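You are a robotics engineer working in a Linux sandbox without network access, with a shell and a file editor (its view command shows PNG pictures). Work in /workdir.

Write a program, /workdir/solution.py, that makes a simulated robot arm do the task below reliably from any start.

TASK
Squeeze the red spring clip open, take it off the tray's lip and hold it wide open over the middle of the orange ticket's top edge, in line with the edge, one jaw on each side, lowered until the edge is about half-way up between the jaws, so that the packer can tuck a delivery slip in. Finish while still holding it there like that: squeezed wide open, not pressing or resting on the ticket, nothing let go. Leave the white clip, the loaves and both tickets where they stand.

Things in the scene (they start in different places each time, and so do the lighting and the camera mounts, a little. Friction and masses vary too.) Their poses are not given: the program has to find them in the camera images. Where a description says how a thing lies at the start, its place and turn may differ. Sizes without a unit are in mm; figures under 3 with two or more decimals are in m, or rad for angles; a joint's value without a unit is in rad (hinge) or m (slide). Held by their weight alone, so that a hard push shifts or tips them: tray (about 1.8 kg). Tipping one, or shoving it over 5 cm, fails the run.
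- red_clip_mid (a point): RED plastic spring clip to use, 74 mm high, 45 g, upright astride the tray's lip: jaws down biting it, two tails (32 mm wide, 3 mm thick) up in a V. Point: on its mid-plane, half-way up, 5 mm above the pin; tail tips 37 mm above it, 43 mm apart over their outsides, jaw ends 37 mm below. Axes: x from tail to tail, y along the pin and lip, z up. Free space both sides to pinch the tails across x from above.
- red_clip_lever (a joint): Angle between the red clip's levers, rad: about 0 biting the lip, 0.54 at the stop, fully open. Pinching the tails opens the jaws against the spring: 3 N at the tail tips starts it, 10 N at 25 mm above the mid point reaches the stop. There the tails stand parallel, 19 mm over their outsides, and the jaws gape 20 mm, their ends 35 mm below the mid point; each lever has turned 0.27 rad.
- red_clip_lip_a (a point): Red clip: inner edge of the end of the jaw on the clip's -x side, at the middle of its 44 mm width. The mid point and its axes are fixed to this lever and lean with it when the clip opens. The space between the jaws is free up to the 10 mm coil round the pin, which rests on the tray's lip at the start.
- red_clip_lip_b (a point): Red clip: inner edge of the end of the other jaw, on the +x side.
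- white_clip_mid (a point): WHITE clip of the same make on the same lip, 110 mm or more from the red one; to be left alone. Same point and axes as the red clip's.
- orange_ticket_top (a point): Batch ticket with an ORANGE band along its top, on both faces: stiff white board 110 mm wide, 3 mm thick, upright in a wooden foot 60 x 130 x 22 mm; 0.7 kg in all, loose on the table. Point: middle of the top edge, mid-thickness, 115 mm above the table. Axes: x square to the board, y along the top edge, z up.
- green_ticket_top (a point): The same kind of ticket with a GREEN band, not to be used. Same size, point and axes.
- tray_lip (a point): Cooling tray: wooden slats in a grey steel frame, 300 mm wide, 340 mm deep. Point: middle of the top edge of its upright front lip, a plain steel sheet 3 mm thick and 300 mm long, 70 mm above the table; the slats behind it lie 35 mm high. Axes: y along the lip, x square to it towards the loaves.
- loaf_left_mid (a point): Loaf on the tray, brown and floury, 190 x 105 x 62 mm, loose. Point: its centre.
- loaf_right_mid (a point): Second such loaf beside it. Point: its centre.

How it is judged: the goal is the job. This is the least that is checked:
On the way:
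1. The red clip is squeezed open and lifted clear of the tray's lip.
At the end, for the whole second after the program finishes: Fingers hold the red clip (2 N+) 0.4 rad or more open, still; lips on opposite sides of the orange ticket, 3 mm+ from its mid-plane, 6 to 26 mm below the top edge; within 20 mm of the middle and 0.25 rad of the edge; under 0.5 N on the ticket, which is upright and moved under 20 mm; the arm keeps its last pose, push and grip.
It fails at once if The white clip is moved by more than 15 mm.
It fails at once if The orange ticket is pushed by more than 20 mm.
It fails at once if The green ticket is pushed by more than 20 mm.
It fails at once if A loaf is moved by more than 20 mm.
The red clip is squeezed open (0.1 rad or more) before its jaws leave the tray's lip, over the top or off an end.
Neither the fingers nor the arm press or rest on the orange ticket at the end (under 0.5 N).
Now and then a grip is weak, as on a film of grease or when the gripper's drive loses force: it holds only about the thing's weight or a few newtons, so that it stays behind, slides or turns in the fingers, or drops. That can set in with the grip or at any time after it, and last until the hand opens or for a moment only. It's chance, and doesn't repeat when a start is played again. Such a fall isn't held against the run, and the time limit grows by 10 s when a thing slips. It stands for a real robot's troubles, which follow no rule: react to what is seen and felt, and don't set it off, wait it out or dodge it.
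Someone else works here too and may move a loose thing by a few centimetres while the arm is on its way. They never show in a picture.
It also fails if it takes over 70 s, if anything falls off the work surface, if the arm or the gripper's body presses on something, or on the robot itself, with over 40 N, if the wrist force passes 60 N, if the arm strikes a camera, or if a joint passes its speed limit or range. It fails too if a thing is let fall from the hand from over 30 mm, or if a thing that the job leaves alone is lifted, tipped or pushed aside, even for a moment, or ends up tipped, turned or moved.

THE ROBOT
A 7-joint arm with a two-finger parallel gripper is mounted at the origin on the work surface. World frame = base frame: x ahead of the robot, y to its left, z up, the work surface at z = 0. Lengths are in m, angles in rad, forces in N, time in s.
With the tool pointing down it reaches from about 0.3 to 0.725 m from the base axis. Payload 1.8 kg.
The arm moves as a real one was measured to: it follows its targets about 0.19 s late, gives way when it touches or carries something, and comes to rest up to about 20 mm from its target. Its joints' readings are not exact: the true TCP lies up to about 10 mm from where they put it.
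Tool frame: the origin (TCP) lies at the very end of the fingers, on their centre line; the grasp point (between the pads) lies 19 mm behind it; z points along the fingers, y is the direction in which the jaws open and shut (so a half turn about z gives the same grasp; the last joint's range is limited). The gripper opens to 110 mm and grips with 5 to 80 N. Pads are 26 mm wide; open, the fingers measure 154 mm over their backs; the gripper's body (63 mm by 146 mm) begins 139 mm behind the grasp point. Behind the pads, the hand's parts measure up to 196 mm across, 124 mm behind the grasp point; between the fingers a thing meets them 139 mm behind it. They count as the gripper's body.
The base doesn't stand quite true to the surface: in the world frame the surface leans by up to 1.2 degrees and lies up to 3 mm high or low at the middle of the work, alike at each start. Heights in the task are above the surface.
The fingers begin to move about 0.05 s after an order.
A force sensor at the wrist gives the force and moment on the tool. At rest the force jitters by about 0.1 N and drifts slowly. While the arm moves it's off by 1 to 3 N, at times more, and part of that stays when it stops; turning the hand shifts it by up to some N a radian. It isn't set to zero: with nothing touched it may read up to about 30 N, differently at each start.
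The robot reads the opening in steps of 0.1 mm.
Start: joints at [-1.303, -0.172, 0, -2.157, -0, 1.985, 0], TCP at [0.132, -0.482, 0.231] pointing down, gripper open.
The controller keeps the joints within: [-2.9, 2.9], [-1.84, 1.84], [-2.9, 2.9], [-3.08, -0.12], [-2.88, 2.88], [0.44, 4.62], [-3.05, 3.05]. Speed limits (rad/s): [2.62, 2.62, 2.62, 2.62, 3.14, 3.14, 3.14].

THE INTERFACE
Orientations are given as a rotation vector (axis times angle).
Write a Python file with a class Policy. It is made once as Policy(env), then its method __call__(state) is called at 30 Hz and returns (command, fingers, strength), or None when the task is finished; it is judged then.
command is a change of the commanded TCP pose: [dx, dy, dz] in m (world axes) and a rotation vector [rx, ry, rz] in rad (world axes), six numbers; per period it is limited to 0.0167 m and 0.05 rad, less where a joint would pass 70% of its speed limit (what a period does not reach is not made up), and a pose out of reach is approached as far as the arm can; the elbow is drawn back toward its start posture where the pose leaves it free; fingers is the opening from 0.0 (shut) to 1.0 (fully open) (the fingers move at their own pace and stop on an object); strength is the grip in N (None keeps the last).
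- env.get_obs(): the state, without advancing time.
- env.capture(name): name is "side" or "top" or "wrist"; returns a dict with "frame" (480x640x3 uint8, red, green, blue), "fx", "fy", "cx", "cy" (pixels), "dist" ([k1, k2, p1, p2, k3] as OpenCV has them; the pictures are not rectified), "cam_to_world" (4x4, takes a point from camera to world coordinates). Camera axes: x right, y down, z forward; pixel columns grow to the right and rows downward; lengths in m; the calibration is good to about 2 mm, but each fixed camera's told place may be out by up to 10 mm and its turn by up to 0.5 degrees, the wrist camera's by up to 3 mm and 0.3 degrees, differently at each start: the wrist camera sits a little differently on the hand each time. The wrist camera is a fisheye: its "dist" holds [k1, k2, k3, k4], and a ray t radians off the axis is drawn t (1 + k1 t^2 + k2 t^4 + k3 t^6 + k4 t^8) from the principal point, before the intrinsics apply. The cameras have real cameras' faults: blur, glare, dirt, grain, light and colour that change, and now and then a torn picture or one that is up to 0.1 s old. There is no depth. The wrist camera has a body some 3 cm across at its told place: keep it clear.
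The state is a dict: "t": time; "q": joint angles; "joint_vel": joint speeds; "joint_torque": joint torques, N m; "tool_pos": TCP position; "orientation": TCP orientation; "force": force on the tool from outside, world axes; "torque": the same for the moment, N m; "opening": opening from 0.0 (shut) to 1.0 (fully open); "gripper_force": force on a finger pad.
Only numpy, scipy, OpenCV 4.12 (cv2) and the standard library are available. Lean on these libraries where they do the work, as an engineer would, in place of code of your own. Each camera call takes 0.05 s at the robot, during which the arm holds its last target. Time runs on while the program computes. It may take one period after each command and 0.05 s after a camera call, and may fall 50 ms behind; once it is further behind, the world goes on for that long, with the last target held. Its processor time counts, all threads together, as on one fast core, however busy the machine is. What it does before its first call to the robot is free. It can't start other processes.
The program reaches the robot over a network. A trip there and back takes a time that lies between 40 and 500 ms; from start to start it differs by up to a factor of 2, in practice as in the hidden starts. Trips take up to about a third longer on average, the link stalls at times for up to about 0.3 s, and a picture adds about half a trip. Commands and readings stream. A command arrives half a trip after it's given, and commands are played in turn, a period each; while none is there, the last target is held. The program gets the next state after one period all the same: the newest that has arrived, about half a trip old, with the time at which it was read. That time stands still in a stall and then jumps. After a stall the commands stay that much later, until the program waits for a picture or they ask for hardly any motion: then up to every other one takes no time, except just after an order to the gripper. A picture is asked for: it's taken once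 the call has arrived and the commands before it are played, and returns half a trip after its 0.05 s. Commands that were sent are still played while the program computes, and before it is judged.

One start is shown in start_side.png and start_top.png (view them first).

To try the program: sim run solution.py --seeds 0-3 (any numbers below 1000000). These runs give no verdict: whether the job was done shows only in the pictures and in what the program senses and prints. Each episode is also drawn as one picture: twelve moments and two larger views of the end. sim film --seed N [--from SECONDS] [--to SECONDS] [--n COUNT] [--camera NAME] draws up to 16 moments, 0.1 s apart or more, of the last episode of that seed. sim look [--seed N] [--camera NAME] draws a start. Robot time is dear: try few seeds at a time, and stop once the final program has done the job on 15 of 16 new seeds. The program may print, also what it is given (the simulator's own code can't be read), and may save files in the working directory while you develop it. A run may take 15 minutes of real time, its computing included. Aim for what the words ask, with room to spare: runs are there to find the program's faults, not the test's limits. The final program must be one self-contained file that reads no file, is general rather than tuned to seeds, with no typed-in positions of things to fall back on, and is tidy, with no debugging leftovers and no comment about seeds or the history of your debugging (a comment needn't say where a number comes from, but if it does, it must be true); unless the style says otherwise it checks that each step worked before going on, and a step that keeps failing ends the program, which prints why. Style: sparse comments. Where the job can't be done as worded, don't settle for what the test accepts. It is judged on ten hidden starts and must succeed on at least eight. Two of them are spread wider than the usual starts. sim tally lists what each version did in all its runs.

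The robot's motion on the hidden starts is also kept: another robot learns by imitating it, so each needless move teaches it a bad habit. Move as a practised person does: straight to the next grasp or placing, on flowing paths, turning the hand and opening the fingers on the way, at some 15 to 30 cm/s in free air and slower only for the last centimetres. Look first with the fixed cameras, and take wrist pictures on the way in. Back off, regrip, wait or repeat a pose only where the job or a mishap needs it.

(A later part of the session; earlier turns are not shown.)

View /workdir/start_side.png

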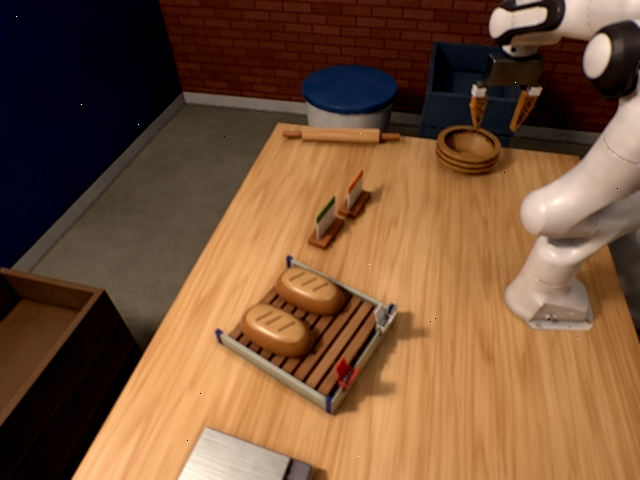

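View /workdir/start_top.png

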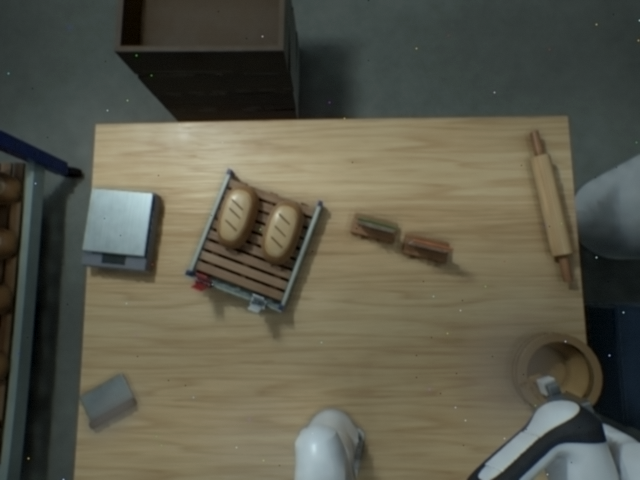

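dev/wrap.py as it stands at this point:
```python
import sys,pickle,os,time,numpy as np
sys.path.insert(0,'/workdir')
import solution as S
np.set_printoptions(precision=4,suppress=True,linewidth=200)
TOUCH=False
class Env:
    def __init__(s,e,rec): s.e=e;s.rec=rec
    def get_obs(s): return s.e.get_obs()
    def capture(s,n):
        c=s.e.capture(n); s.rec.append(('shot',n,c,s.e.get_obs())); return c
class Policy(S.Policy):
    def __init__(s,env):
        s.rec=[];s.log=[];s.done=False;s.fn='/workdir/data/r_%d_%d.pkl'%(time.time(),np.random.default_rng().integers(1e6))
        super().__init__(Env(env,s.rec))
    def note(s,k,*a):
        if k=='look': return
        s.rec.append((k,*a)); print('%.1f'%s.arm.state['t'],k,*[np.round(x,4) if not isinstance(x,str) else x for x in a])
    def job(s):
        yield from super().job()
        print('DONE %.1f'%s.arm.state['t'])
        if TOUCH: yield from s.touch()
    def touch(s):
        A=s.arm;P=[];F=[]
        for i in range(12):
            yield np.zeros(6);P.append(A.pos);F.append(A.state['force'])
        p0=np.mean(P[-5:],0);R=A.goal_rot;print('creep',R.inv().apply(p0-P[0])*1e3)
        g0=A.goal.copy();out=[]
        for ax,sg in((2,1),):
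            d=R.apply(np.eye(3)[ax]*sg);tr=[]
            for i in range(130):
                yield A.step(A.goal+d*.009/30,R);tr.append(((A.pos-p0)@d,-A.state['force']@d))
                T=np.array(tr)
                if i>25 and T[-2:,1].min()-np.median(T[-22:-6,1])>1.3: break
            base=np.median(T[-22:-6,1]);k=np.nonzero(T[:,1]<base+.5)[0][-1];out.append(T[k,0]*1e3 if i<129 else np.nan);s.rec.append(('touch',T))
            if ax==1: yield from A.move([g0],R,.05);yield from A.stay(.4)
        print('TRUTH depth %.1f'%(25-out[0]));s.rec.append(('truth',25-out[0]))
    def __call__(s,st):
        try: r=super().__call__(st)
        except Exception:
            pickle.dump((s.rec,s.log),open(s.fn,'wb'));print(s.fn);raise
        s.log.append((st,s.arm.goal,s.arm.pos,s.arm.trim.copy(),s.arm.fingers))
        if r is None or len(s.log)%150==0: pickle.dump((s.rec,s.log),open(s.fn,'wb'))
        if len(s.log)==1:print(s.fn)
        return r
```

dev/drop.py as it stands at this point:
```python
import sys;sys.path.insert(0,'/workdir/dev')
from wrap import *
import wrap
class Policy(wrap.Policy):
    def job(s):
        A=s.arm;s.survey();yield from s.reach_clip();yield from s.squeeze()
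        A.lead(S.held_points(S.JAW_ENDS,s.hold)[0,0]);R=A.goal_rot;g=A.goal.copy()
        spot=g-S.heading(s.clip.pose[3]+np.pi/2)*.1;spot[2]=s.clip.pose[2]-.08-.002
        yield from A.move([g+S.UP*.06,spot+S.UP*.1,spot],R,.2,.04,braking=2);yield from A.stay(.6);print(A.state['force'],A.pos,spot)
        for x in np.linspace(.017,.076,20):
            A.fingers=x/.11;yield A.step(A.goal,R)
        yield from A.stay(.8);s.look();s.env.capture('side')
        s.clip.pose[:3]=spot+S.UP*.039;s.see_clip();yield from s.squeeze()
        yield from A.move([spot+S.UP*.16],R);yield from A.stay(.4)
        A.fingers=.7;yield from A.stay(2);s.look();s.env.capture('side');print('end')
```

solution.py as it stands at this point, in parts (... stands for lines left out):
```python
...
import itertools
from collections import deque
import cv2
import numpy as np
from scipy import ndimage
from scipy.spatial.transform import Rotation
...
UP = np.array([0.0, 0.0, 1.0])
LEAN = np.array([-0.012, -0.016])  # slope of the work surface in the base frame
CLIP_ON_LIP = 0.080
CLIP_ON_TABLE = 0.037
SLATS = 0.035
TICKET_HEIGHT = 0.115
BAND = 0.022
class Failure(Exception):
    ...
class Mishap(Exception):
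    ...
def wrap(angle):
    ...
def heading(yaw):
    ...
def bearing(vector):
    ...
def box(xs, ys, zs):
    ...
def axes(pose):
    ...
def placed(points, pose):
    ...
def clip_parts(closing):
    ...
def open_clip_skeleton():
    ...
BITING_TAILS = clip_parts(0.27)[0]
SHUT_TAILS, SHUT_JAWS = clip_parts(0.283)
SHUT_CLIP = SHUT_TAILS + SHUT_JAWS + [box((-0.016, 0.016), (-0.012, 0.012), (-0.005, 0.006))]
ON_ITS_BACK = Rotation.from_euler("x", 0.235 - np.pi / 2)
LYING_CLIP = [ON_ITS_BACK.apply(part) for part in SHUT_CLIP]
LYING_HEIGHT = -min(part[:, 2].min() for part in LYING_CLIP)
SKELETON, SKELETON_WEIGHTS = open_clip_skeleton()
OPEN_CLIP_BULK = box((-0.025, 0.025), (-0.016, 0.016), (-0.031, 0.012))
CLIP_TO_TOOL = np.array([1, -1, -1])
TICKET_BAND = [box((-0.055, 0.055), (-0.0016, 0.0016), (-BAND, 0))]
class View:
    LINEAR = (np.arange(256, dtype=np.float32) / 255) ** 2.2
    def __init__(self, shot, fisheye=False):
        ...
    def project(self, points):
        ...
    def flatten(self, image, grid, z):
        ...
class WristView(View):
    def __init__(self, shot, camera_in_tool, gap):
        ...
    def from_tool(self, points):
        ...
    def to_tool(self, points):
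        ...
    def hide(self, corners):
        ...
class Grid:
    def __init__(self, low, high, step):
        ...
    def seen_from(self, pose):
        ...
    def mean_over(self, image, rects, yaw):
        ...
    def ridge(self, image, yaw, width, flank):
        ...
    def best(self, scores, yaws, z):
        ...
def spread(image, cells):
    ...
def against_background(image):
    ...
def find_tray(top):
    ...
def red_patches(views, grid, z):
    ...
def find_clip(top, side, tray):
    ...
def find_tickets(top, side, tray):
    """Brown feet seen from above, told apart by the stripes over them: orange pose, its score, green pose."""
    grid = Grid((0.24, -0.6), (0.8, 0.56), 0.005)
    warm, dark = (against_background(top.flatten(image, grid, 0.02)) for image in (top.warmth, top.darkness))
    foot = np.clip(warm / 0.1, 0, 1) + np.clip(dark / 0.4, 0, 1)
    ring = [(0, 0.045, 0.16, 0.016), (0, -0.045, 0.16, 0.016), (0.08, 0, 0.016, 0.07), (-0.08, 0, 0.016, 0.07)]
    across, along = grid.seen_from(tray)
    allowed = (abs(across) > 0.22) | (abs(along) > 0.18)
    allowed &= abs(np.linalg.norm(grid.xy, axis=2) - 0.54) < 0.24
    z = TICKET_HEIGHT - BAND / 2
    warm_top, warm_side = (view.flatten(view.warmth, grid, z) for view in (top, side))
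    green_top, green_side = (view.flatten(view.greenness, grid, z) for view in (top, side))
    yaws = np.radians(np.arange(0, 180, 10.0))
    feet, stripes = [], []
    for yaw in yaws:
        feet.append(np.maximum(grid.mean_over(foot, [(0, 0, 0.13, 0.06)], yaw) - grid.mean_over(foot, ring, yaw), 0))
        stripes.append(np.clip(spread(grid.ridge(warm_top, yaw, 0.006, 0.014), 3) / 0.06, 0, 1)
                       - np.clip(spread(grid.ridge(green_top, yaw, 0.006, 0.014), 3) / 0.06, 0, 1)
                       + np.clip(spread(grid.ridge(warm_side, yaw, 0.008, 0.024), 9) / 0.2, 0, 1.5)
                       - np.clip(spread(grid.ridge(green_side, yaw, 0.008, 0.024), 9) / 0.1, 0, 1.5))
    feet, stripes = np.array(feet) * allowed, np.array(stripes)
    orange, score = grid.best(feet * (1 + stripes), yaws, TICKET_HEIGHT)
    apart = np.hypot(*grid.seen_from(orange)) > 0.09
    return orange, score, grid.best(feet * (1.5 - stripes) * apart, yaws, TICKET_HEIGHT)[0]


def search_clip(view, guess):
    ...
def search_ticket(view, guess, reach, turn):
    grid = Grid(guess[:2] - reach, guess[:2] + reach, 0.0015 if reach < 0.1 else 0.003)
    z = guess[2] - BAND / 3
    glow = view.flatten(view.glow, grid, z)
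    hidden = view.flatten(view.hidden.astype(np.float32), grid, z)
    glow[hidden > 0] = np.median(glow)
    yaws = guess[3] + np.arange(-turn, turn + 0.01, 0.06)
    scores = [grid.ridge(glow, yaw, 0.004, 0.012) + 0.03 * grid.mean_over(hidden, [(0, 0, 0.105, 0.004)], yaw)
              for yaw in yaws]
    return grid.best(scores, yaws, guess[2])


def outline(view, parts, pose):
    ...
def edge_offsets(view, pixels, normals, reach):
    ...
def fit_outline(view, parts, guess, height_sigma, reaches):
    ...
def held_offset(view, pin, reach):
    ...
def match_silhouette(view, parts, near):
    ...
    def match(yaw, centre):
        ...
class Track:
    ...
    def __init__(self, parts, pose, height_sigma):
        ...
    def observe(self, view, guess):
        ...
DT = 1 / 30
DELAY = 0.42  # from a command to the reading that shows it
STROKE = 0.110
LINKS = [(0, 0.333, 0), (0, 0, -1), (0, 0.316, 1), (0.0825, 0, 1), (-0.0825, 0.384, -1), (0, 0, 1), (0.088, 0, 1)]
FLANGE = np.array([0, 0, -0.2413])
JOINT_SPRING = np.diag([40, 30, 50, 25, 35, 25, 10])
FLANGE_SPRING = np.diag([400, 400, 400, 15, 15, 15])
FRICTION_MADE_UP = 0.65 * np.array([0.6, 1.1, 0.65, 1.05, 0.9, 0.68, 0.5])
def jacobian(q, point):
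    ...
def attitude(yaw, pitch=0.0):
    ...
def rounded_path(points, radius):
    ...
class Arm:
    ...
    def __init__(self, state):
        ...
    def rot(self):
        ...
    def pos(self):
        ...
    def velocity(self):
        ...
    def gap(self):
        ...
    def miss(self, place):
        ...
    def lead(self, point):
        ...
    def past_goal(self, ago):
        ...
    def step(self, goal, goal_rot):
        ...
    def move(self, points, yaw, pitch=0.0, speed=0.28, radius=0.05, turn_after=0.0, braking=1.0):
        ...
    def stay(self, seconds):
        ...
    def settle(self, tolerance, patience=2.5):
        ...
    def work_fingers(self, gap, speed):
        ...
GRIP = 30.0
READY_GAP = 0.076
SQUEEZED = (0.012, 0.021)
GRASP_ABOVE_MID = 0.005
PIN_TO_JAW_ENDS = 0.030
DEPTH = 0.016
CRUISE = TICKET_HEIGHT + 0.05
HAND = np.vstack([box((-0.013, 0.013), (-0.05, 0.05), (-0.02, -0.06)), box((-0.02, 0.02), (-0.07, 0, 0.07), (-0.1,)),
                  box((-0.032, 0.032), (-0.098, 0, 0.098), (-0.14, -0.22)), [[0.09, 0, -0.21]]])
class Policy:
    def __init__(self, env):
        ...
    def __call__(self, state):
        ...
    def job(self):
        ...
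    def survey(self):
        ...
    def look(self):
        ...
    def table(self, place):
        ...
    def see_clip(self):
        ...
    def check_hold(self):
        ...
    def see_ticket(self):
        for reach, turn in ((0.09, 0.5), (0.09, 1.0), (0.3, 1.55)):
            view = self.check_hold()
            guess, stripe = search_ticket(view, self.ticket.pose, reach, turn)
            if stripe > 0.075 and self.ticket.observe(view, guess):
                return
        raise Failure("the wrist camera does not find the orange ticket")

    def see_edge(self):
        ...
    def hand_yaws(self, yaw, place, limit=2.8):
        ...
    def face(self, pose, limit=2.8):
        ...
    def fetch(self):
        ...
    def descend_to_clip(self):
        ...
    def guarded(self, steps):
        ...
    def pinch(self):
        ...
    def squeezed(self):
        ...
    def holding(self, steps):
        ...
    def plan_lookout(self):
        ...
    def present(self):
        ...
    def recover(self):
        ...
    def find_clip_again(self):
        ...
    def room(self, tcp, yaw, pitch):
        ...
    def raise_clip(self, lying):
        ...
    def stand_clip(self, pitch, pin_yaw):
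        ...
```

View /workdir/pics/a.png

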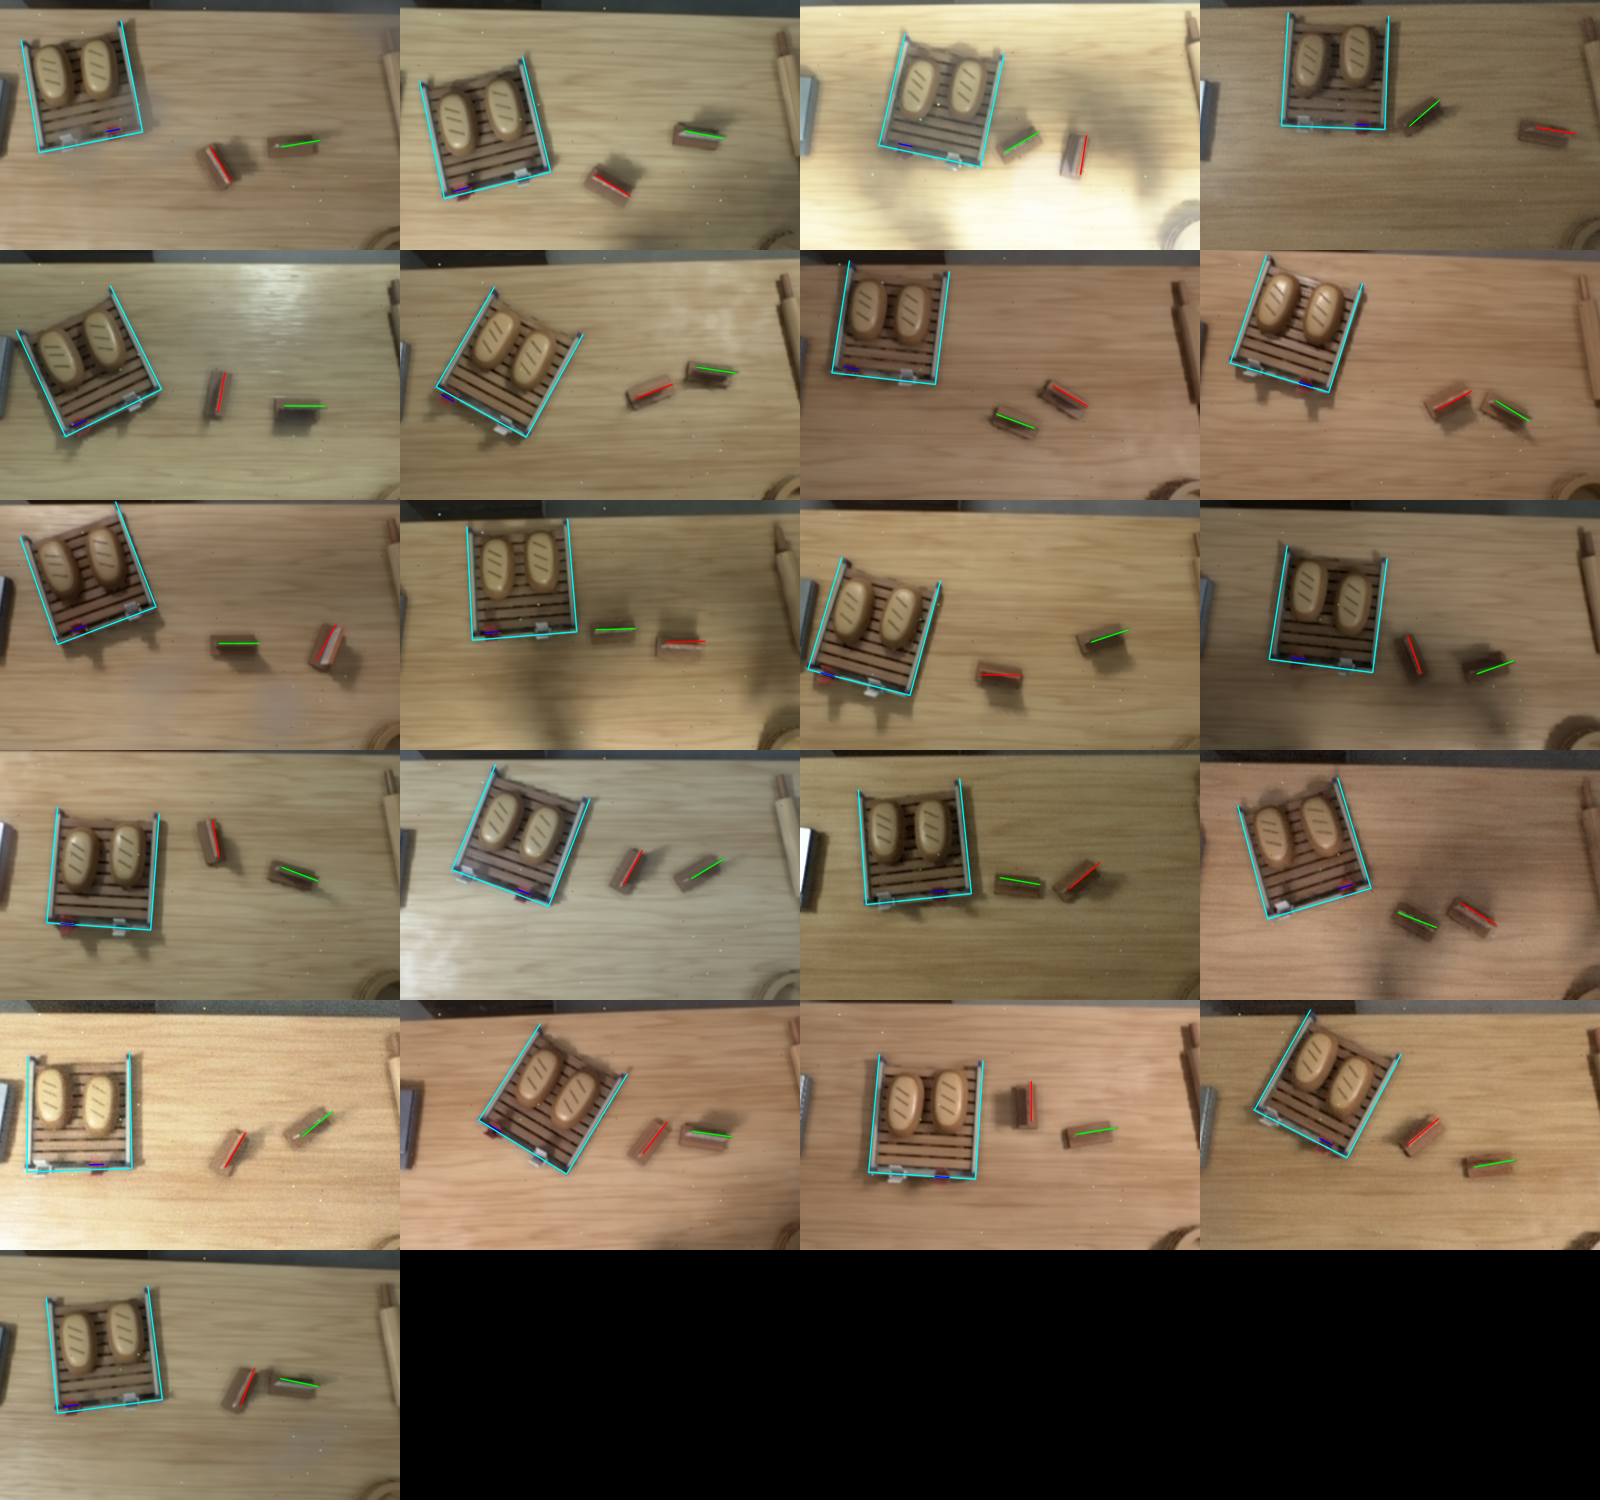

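```bash
cd /workdir; python3 - <<'E'
s=open('solution.py').read()
s=s.replace("    allowed &= abs(np.linalg.norm(grid.xy, axis=2) - 0.54) < 0.24\n","    allowed &= (abs(np.linalg.norm(grid.xy, axis=2) - 0.54) < 0.24) & (abs(bearing(grid.xy.T).T) < 1.0)\n")
s=s.replace('''    scores = [grid.ridge(glow, yaw, 0.004, 0.012) + 0.03 * grid.mean_over(hidden, [(0, 0, 0.105, 0.004)], yaw)
              for yaw in yaws]
    return grid.best(scores, yaws, guess[2])''','''    scores = [grid.ridge(glow, yaw, 0.004, 0.012) + 0.03 * grid.mean_over(hidden, [(0, 0, 0.105, 0.004)], yaw)
              for yaw in yaws]
    return grid.best(scores - 0.15 * np.hypot(*grid.seen_from(guess)), yaws, guess[2])''')
s=s.replace("for reach, turn in ((0.09, 0.5), (0.09, 1.0), (0.3, 1.55)):","for reach, turn, least in ((0.09, 0.5, 0.12), (0.09, 1.0, 0.12), (0.3, 1.55, 0.06)):").replace("stripe > 0.075","stripe > least")
open('solution.py','w').write(s)
E
cat > dev/wrap.py <<'E'
import sys,pickle,os,time,numpy as np
sys.path.insert(0,'/workdir')
import solution as S
np.set_printoptions(precision=4,suppress=True,linewidth=200)
class Env:
    def __init__(s,e,rec): s.e=e;s.rec=rec
    def get_obs(s): return s.e.get_obs()
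    def capture(s,n):
        c=s.e.capture(n); s.rec.append(('shot',n,c,s.e.get_obs())); return c
class Policy(S.Policy):
    TOUCH=False;FAULT=None;AT=1.2;LEN=.3;V=True
    def __init__(s,env):
        s.rec=[];s.log=[];s.fn='/workdir/data/s_%d_%d.pkl'%(time.time(),np.random.default_rng().integers(1e6));s.n=None;s.over=False
        super().__init__(Env(env,s.rec));print(s.fn)
        ob=S.Track.observe
        def observe(t,v,g):
            r=ob(t,v,g);s.note('ticket' if t.parts is S.TICKET_BAND else 'clip',t.pose.copy(),r,t.heights[-1][0],s.arm.miss(t.pose[:3])*1e3);return r
        S.Track.observe=observe
        ms=S.match_silhouette
        def m(v,p,n):
            r=ms(v,p,n);s.note('match',r[0],r[1],p is S.LYING_CLIP);return r
        S.match_silhouette=m
        ho=S.held_offset
        def h(*a):
            r=ho(*a)
            if abs(r[0])>.0012 : s.note('offset',r*1e3)
            return r
        S.held_offset=h
    def note(s,k,*a):
        s.rec.append((k,*a))
        if s.V: print('%.1f'%s.arm.state['t'],k,*[np.round(x,4 if np.size(x)!=3 else 1) for x in a])
    def survey(s):
        super().survey()
        if s.FAULT=='moved':
            rg=np.random.default_rng()
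            for t in(s.clip,s.ticket): t.pose[:2]+=.045*S.heading(rg.uniform(0,6.3))[:2];t.pose[3]+=rg.uniform(-.2,.2)
    def job(s):
        yield from super().job()
        s.over=True;print('DONE %.1f'%s.arm.state['t'],'pin',s.pin*1e3)
        if s.TOUCH: yield from s.touch()
    def touch(s):
        A=s.arm;P=[]
        for i in range(14):
            yield np.zeros(6);P.append(A.pos)
        p0=np.mean(P[-3:],0);R=A.goal_rot;d=-S.UP;tr=[]
        for i in range(130):
            yield A.step(A.goal+d*.009/30,R);tr.append(((A.pos-p0)@d,-A.state['force']@d));T=np.array(tr)
            if i>25 and T[-2:,1].min()-np.median(T[-22:-6,1])>1.3: break
        base=np.median(T[-22:-6,1]);k=np.nonzero(T[:,1]<base+.5)[0][-1];print('TRUTH depth %.1f'%(25-T[k,0]*1e3))
    def __call__(s,st):
        try: r=super().__call__(st)
        except Exception:
            pickle.dump((s.rec,s.log),open(s.fn,'wb'));raise
        s.log.append((st,s.arm.goal,s.arm.pos,s.arm.trim.copy(),s.arm.gap_goal))
        if r is None or len(s.log)%150==0: pickle.dump((s.rec,s.log),open(s.fn,'wb'))
        if s.n is None and (s.pin is not None or (s.AT<0 and s.arm.gap_goal<.06)): s.n=0
        if r and s.n is not None:
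            s.n+=1;u=s.n/30-s.AT
            if s.FAULT=='open' and 0<u<s.LEN: r=(r[0],.6,r[2])
            if s.FAULT=='nudge' and 0<u<s.LEN: r=(r[0],.25,r[2])
            if s.FAULT=='weak' and u>0:
                if s.arm.gap_goal>.06: s.FAULT=None
                else: r=(r[0],r[1],5.)
        return r
E
mk(){ printf "import sys;sys.path.insert(0,'/workdir/dev')\nimport wrap\nclass Policy(wrap.Policy):\n    $2\n" > dev/f_$1.py; }
mk weak "FAULT='weak';AT=1.3;TOUCH=True"; mk drop "FAULT='open';AT=1.5;TOUCH=True"; mk stay "FAULT='open';AT=0;LEN=.6"; mk moved "FAULT='moved';TOUCH=True"; mk weak0 "FAULT='weak';AT=-1"; mk touch "TOUCH=True"
F='grep -v drawn\|printed\|^1.run'
(sim run dev/f_weak.py --seeds 24; sim run dev/f_drop.py --seeds 25; sim run dev/f_stay.py --seeds 26;  sim run dev/f_moved.py --seeds 27) | $F | cut -c1-170
```

```text
seed 24: stopped at 4.83 s: the program stopped with an error, or used up its computing time (4.83 s, 0.55 s of it while the program computed)
  peaks (forces smoothed over 0.04 s; joint_speed as a share of its limit): {'wrist_N': 1.75, 'joint_speed': 0.26}
    Traceback (most recent call last):
      File "/workdir/dev/wrap.py", line 51, in __call__
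        try: r=super().__call__(st)
               ~~~~~~~~~~~~~~~~^^^^
      File "/workdir/solution.py", line 558, in __call__
        command = next(self.steps, None)
      File "/workdir/dev/wrap.py", line 38, in job
        yield from super().job()
      File "/workdir/solution.py", line 569, in job
        yield from get_hold
      File "/workdir/solution.py", line 658, in fetch
        yield from self.descend_to_clip()
      File "/workdir/solution.py", line 666, in descend_to_clip
        self.see_clip()
        ~~~~~~~~~~~~~^^
      File "/workdir/solution.py", line 606, in see_clip
        if redness > 0.08 and self.clip.observe(view, guess):
                              ~~~~~~~~~~~~~~~~~^^^^^^^^^^^^^
      File "/workdir/dev/wrap.py", line 17, in observe
        r=ob(t,v,g);s.note('ticket' if t.parts is S.TICKET_BAND else 'clip',t.pose.copy(),r,t.heights[-1][0],s.arm.miss(t.pose[:3])*1e3);return r
                    ~~~~~~^^^^^^^^^^^^^^^^^^^^^^^^^^^^^^^^^^^^^^^^^^^^^^^^^^^^^^^^^^^^^^^^^^^^^^^^^^^^^^^^^^^^^^^^^^^^^^^^^^^^^^^^^^^^^^
      File "/workdir/dev/wrap.py", line 31, in note
        if s.V: print('%.1f'%s.arm.state['t'],k,*[np.round(x,4 if np.size(x)!=3 else 1) for x in a])
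                                                  ~~~~~~~~^^^^^^^^^^^^^^^^^^^^^^^^^^^^^
    numpy._core._exceptions._UFuncOutputCastingError: Cannot cast ufunc 'multiply' output from dtype('float64') to dtype('bool') with casting rule 'same_kind'
    /workdir/data/s_1799222411_762067.pkl
seed 25: stopped at 5.60 s: the program stopped with an error, or used up its computing time (5.6 s, 0.53 s of it while the program computed)
  peaks (forces smoothed over 0.04 s; joint_speed as a share of its limit): {'wrist_N': 1.71, 'joint_speed': 0.32}
    Traceback (most recent call last):
      File "/workdir/dev/wrap.py", line 51, in __call__
        try: r=super().__call__(st)
               ~~~~~~~~~~~~~~~~^^^^
      File "/workdir/solution.py", line 558, in __call__
        command = next(self.steps, None)
      File "/workdir/dev/wrap.py", line 38, in job
        yield from super().job()
      File "/workdir/solution.py", line 569, in job
        yield from get_hold
      File "/workdir/solution.py", line 658, in fetch
        yield from self.descend_to_clip()
      File "/workdir/solution.py", line 666, in descend_to_clip
        self.see_clip()
        ~~~~~~~~~~~~~^^
      File "/workdir/solution.py", line 606, in see_clip
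        if redness > 0.08 and self.clip.observe(view, guess):
                              ~~~~~~~~~~~~~~~~~^^^^^^^^^^^^^
      File "/workdir/dev/wrap.py", line 17, in observe
        r=ob(t,v,g);s.note('ticket' if t.parts is S.TICKET_BAND else 'clip',t.pose.copy(),r,t.heights[-1][0],s.arm.miss(t.pose[:3])*1e3);return r
                    ~~~~~~^^^^^^^^^^^^^^^^^^^^^^^^^^^^^^^^^^^^^^^^^^^^^^^^^^^^^^^^^^^^^^^^^^^^^^^^^^^^^^^^^^^^^^^^^^^^^^^^^^^^^^^^^^^^^^
      File "/workdir/dev/wrap.py", line 31, in note
        if s.V: print('%.1f'%s.arm.state['t'],k,*[np.round(x,4 if np.size(x)!=3 else 1) for x in a])
                                                  ~~~~~~~~^^^^^^^^^^^^^^^^^^^^^^^^^^^^^
    numpy._core._exceptions._UFuncOutputCastingError: Cannot cast ufunc 'multiply' output from dtype('float64') to dtype('bool') with casting rule 'same_kind'
    /workdir/data/s_1799222419_835876.pkl
seed 26: stopped at 5.63 s: the program stopped with an error, or used up its computing time (5.63 s, 0.55 s of it while the program computed)
  peaks (forces smoothed over 0.04 s; joint_speed as a share of its limit): {'wrist_N': 1.71, 'joint_speed': 0.24}
    Traceback (most recent call last):
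      File "/workdir/dev/wrap.py", line 51, in __call__
        try: r=super().__call__(st)
               ~~~~~~~~~~~~~~~~^^^^
      File "/workdir/solution.py", line 558, in __call__
        command = next(self.steps, None)
      File "/workdir/dev/wrap.py", line 38, in job
        yield from super().job()
      File "/workdir/solution.py", line 569, in job
        yield from get_hold
      File "/workdir/solution.py", line 658, in fetch
        yield from self.descend_to_clip()
      File "/workdir/solution.py", line 666, in descend_to_clip
        self.see_clip()
        ~~~~~~~~~~~~~^^
      File "/workdir/solution.py", line 606, in see_clip
        if redness > 0.08 and self.clip.observe(view, guess):
                              ~~~~~~~~~~~~~~~~~^^^^^^^^^^^^^
      File "/workdir/dev/wrap.py", line 17, in observe
        r=ob(t,v,g);s.note('ticket' if t.parts is S.TICKET_BAND else 'clip',t.pose.copy(),r,t.heights[-1][0],s.arm.miss(t.pose[:3])*1e3);return r
                    ~~~~~~^^^^^^^^^^^^^^^^^^^^^^^^^^^^^^^^^^^^^^^^^^^^^^^^^^^^^^^^^^^^^^^^^^^^^^^^^^^^^^^^^^^^^^^^^^^^^^^^^^^^^^^^^^^^^^
      File "/workdir/dev/wrap.py", line 31, in note
        if s.V: print('%.1f'%s.arm.state['t'],k,*[np.round(x,4 if np.size(x)!=3 else 1) for x in a])
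                                                  ~~~~~~~~^^^^^^^^^^^^^^^^^^^^^^^^^^^^^
    numpy._core._exceptions._UFuncOutputCastingError: Cannot cast ufunc 'multiply' output from dtype('float64') to dtype('bool') with casting rule 'same_kind'
    /workdir/data/s_1799222428_770790.pkl
seed 27: stopped at 5.31 s: the program stopped with an error, or used up its computing time (5.31 s, 0.57 s of it while the program computed)
  peaks (forces smoothed over 0.04 s; joint_speed as a share of its limit): {'wrist_N': 1.95, 'joint_speed': 0.25}
    Traceback (most recent call last):
      File "/workdir/dev/wrap.py", line 51, in __call__
        try: r=super().__call__(st)
               ~~~~~~~~~~~~~~~~^^^^
      File "/workdir/solution.py", line 558, in __call__
        command = next(self.steps, None)
      File "/workdir/dev/wrap.py", line 38, in job
        yield from super().job()
      File "/workdir/solution.py", line 569, in job
        yield from get_hold
      File "/workdir/solution.py", line 658, in fetch
        yield from self.descend_to_clip()
      File "/workdir/solution.py", line 666, in descend_to_clip
        self.see_clip()
        ~~~~~~~~~~~~~^^
      File "/workdir/solution.py", line 606, in see_clip
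        if redness > 0.08 and self.clip.observe(view, guess):
                              ~~~~~~~~~~~~~~~~~^^^^^^^^^^^^^
      File "/workdir/dev/wrap.py", line 17, in observe
        r=ob(t,v,g);s.note('ticket' if t.parts is S.TICKET_BAND else 'clip',t.pose.copy(),r,t.heights[-1][0],s.arm.miss(t.pose[:3])*1e3);return r
                    ~~~~~~^^^^^^^^^^^^^^^^^^^^^^^^^^^^^^^^^^^^^^^^^^^^^^^^^^^^^^^^^^^^^^^^^^^^^^^^^^^^^^^^^^^^^^^^^^^^^^^^^^^^^^^^^^^^^^
      File "/workdir/dev/wrap.py", line 31, in note
        if s.V: print('%.1f'%s.arm.state['t'],k,*[np.round(x,4 if np.size(x)!=3 else 1) for x in a])
                                                  ~~~~~~~~^^^^^^^^^^^^^^^^^^^^^^^^^^^^^
    numpy._core._exceptions._UFuncOutputCastingError: Cannot cast ufunc 'multiply' output from dtype('float64') to dtype('bool') with casting rule 'same_kind'
    /workdir/data/s_1799222437_26128.pkl
```

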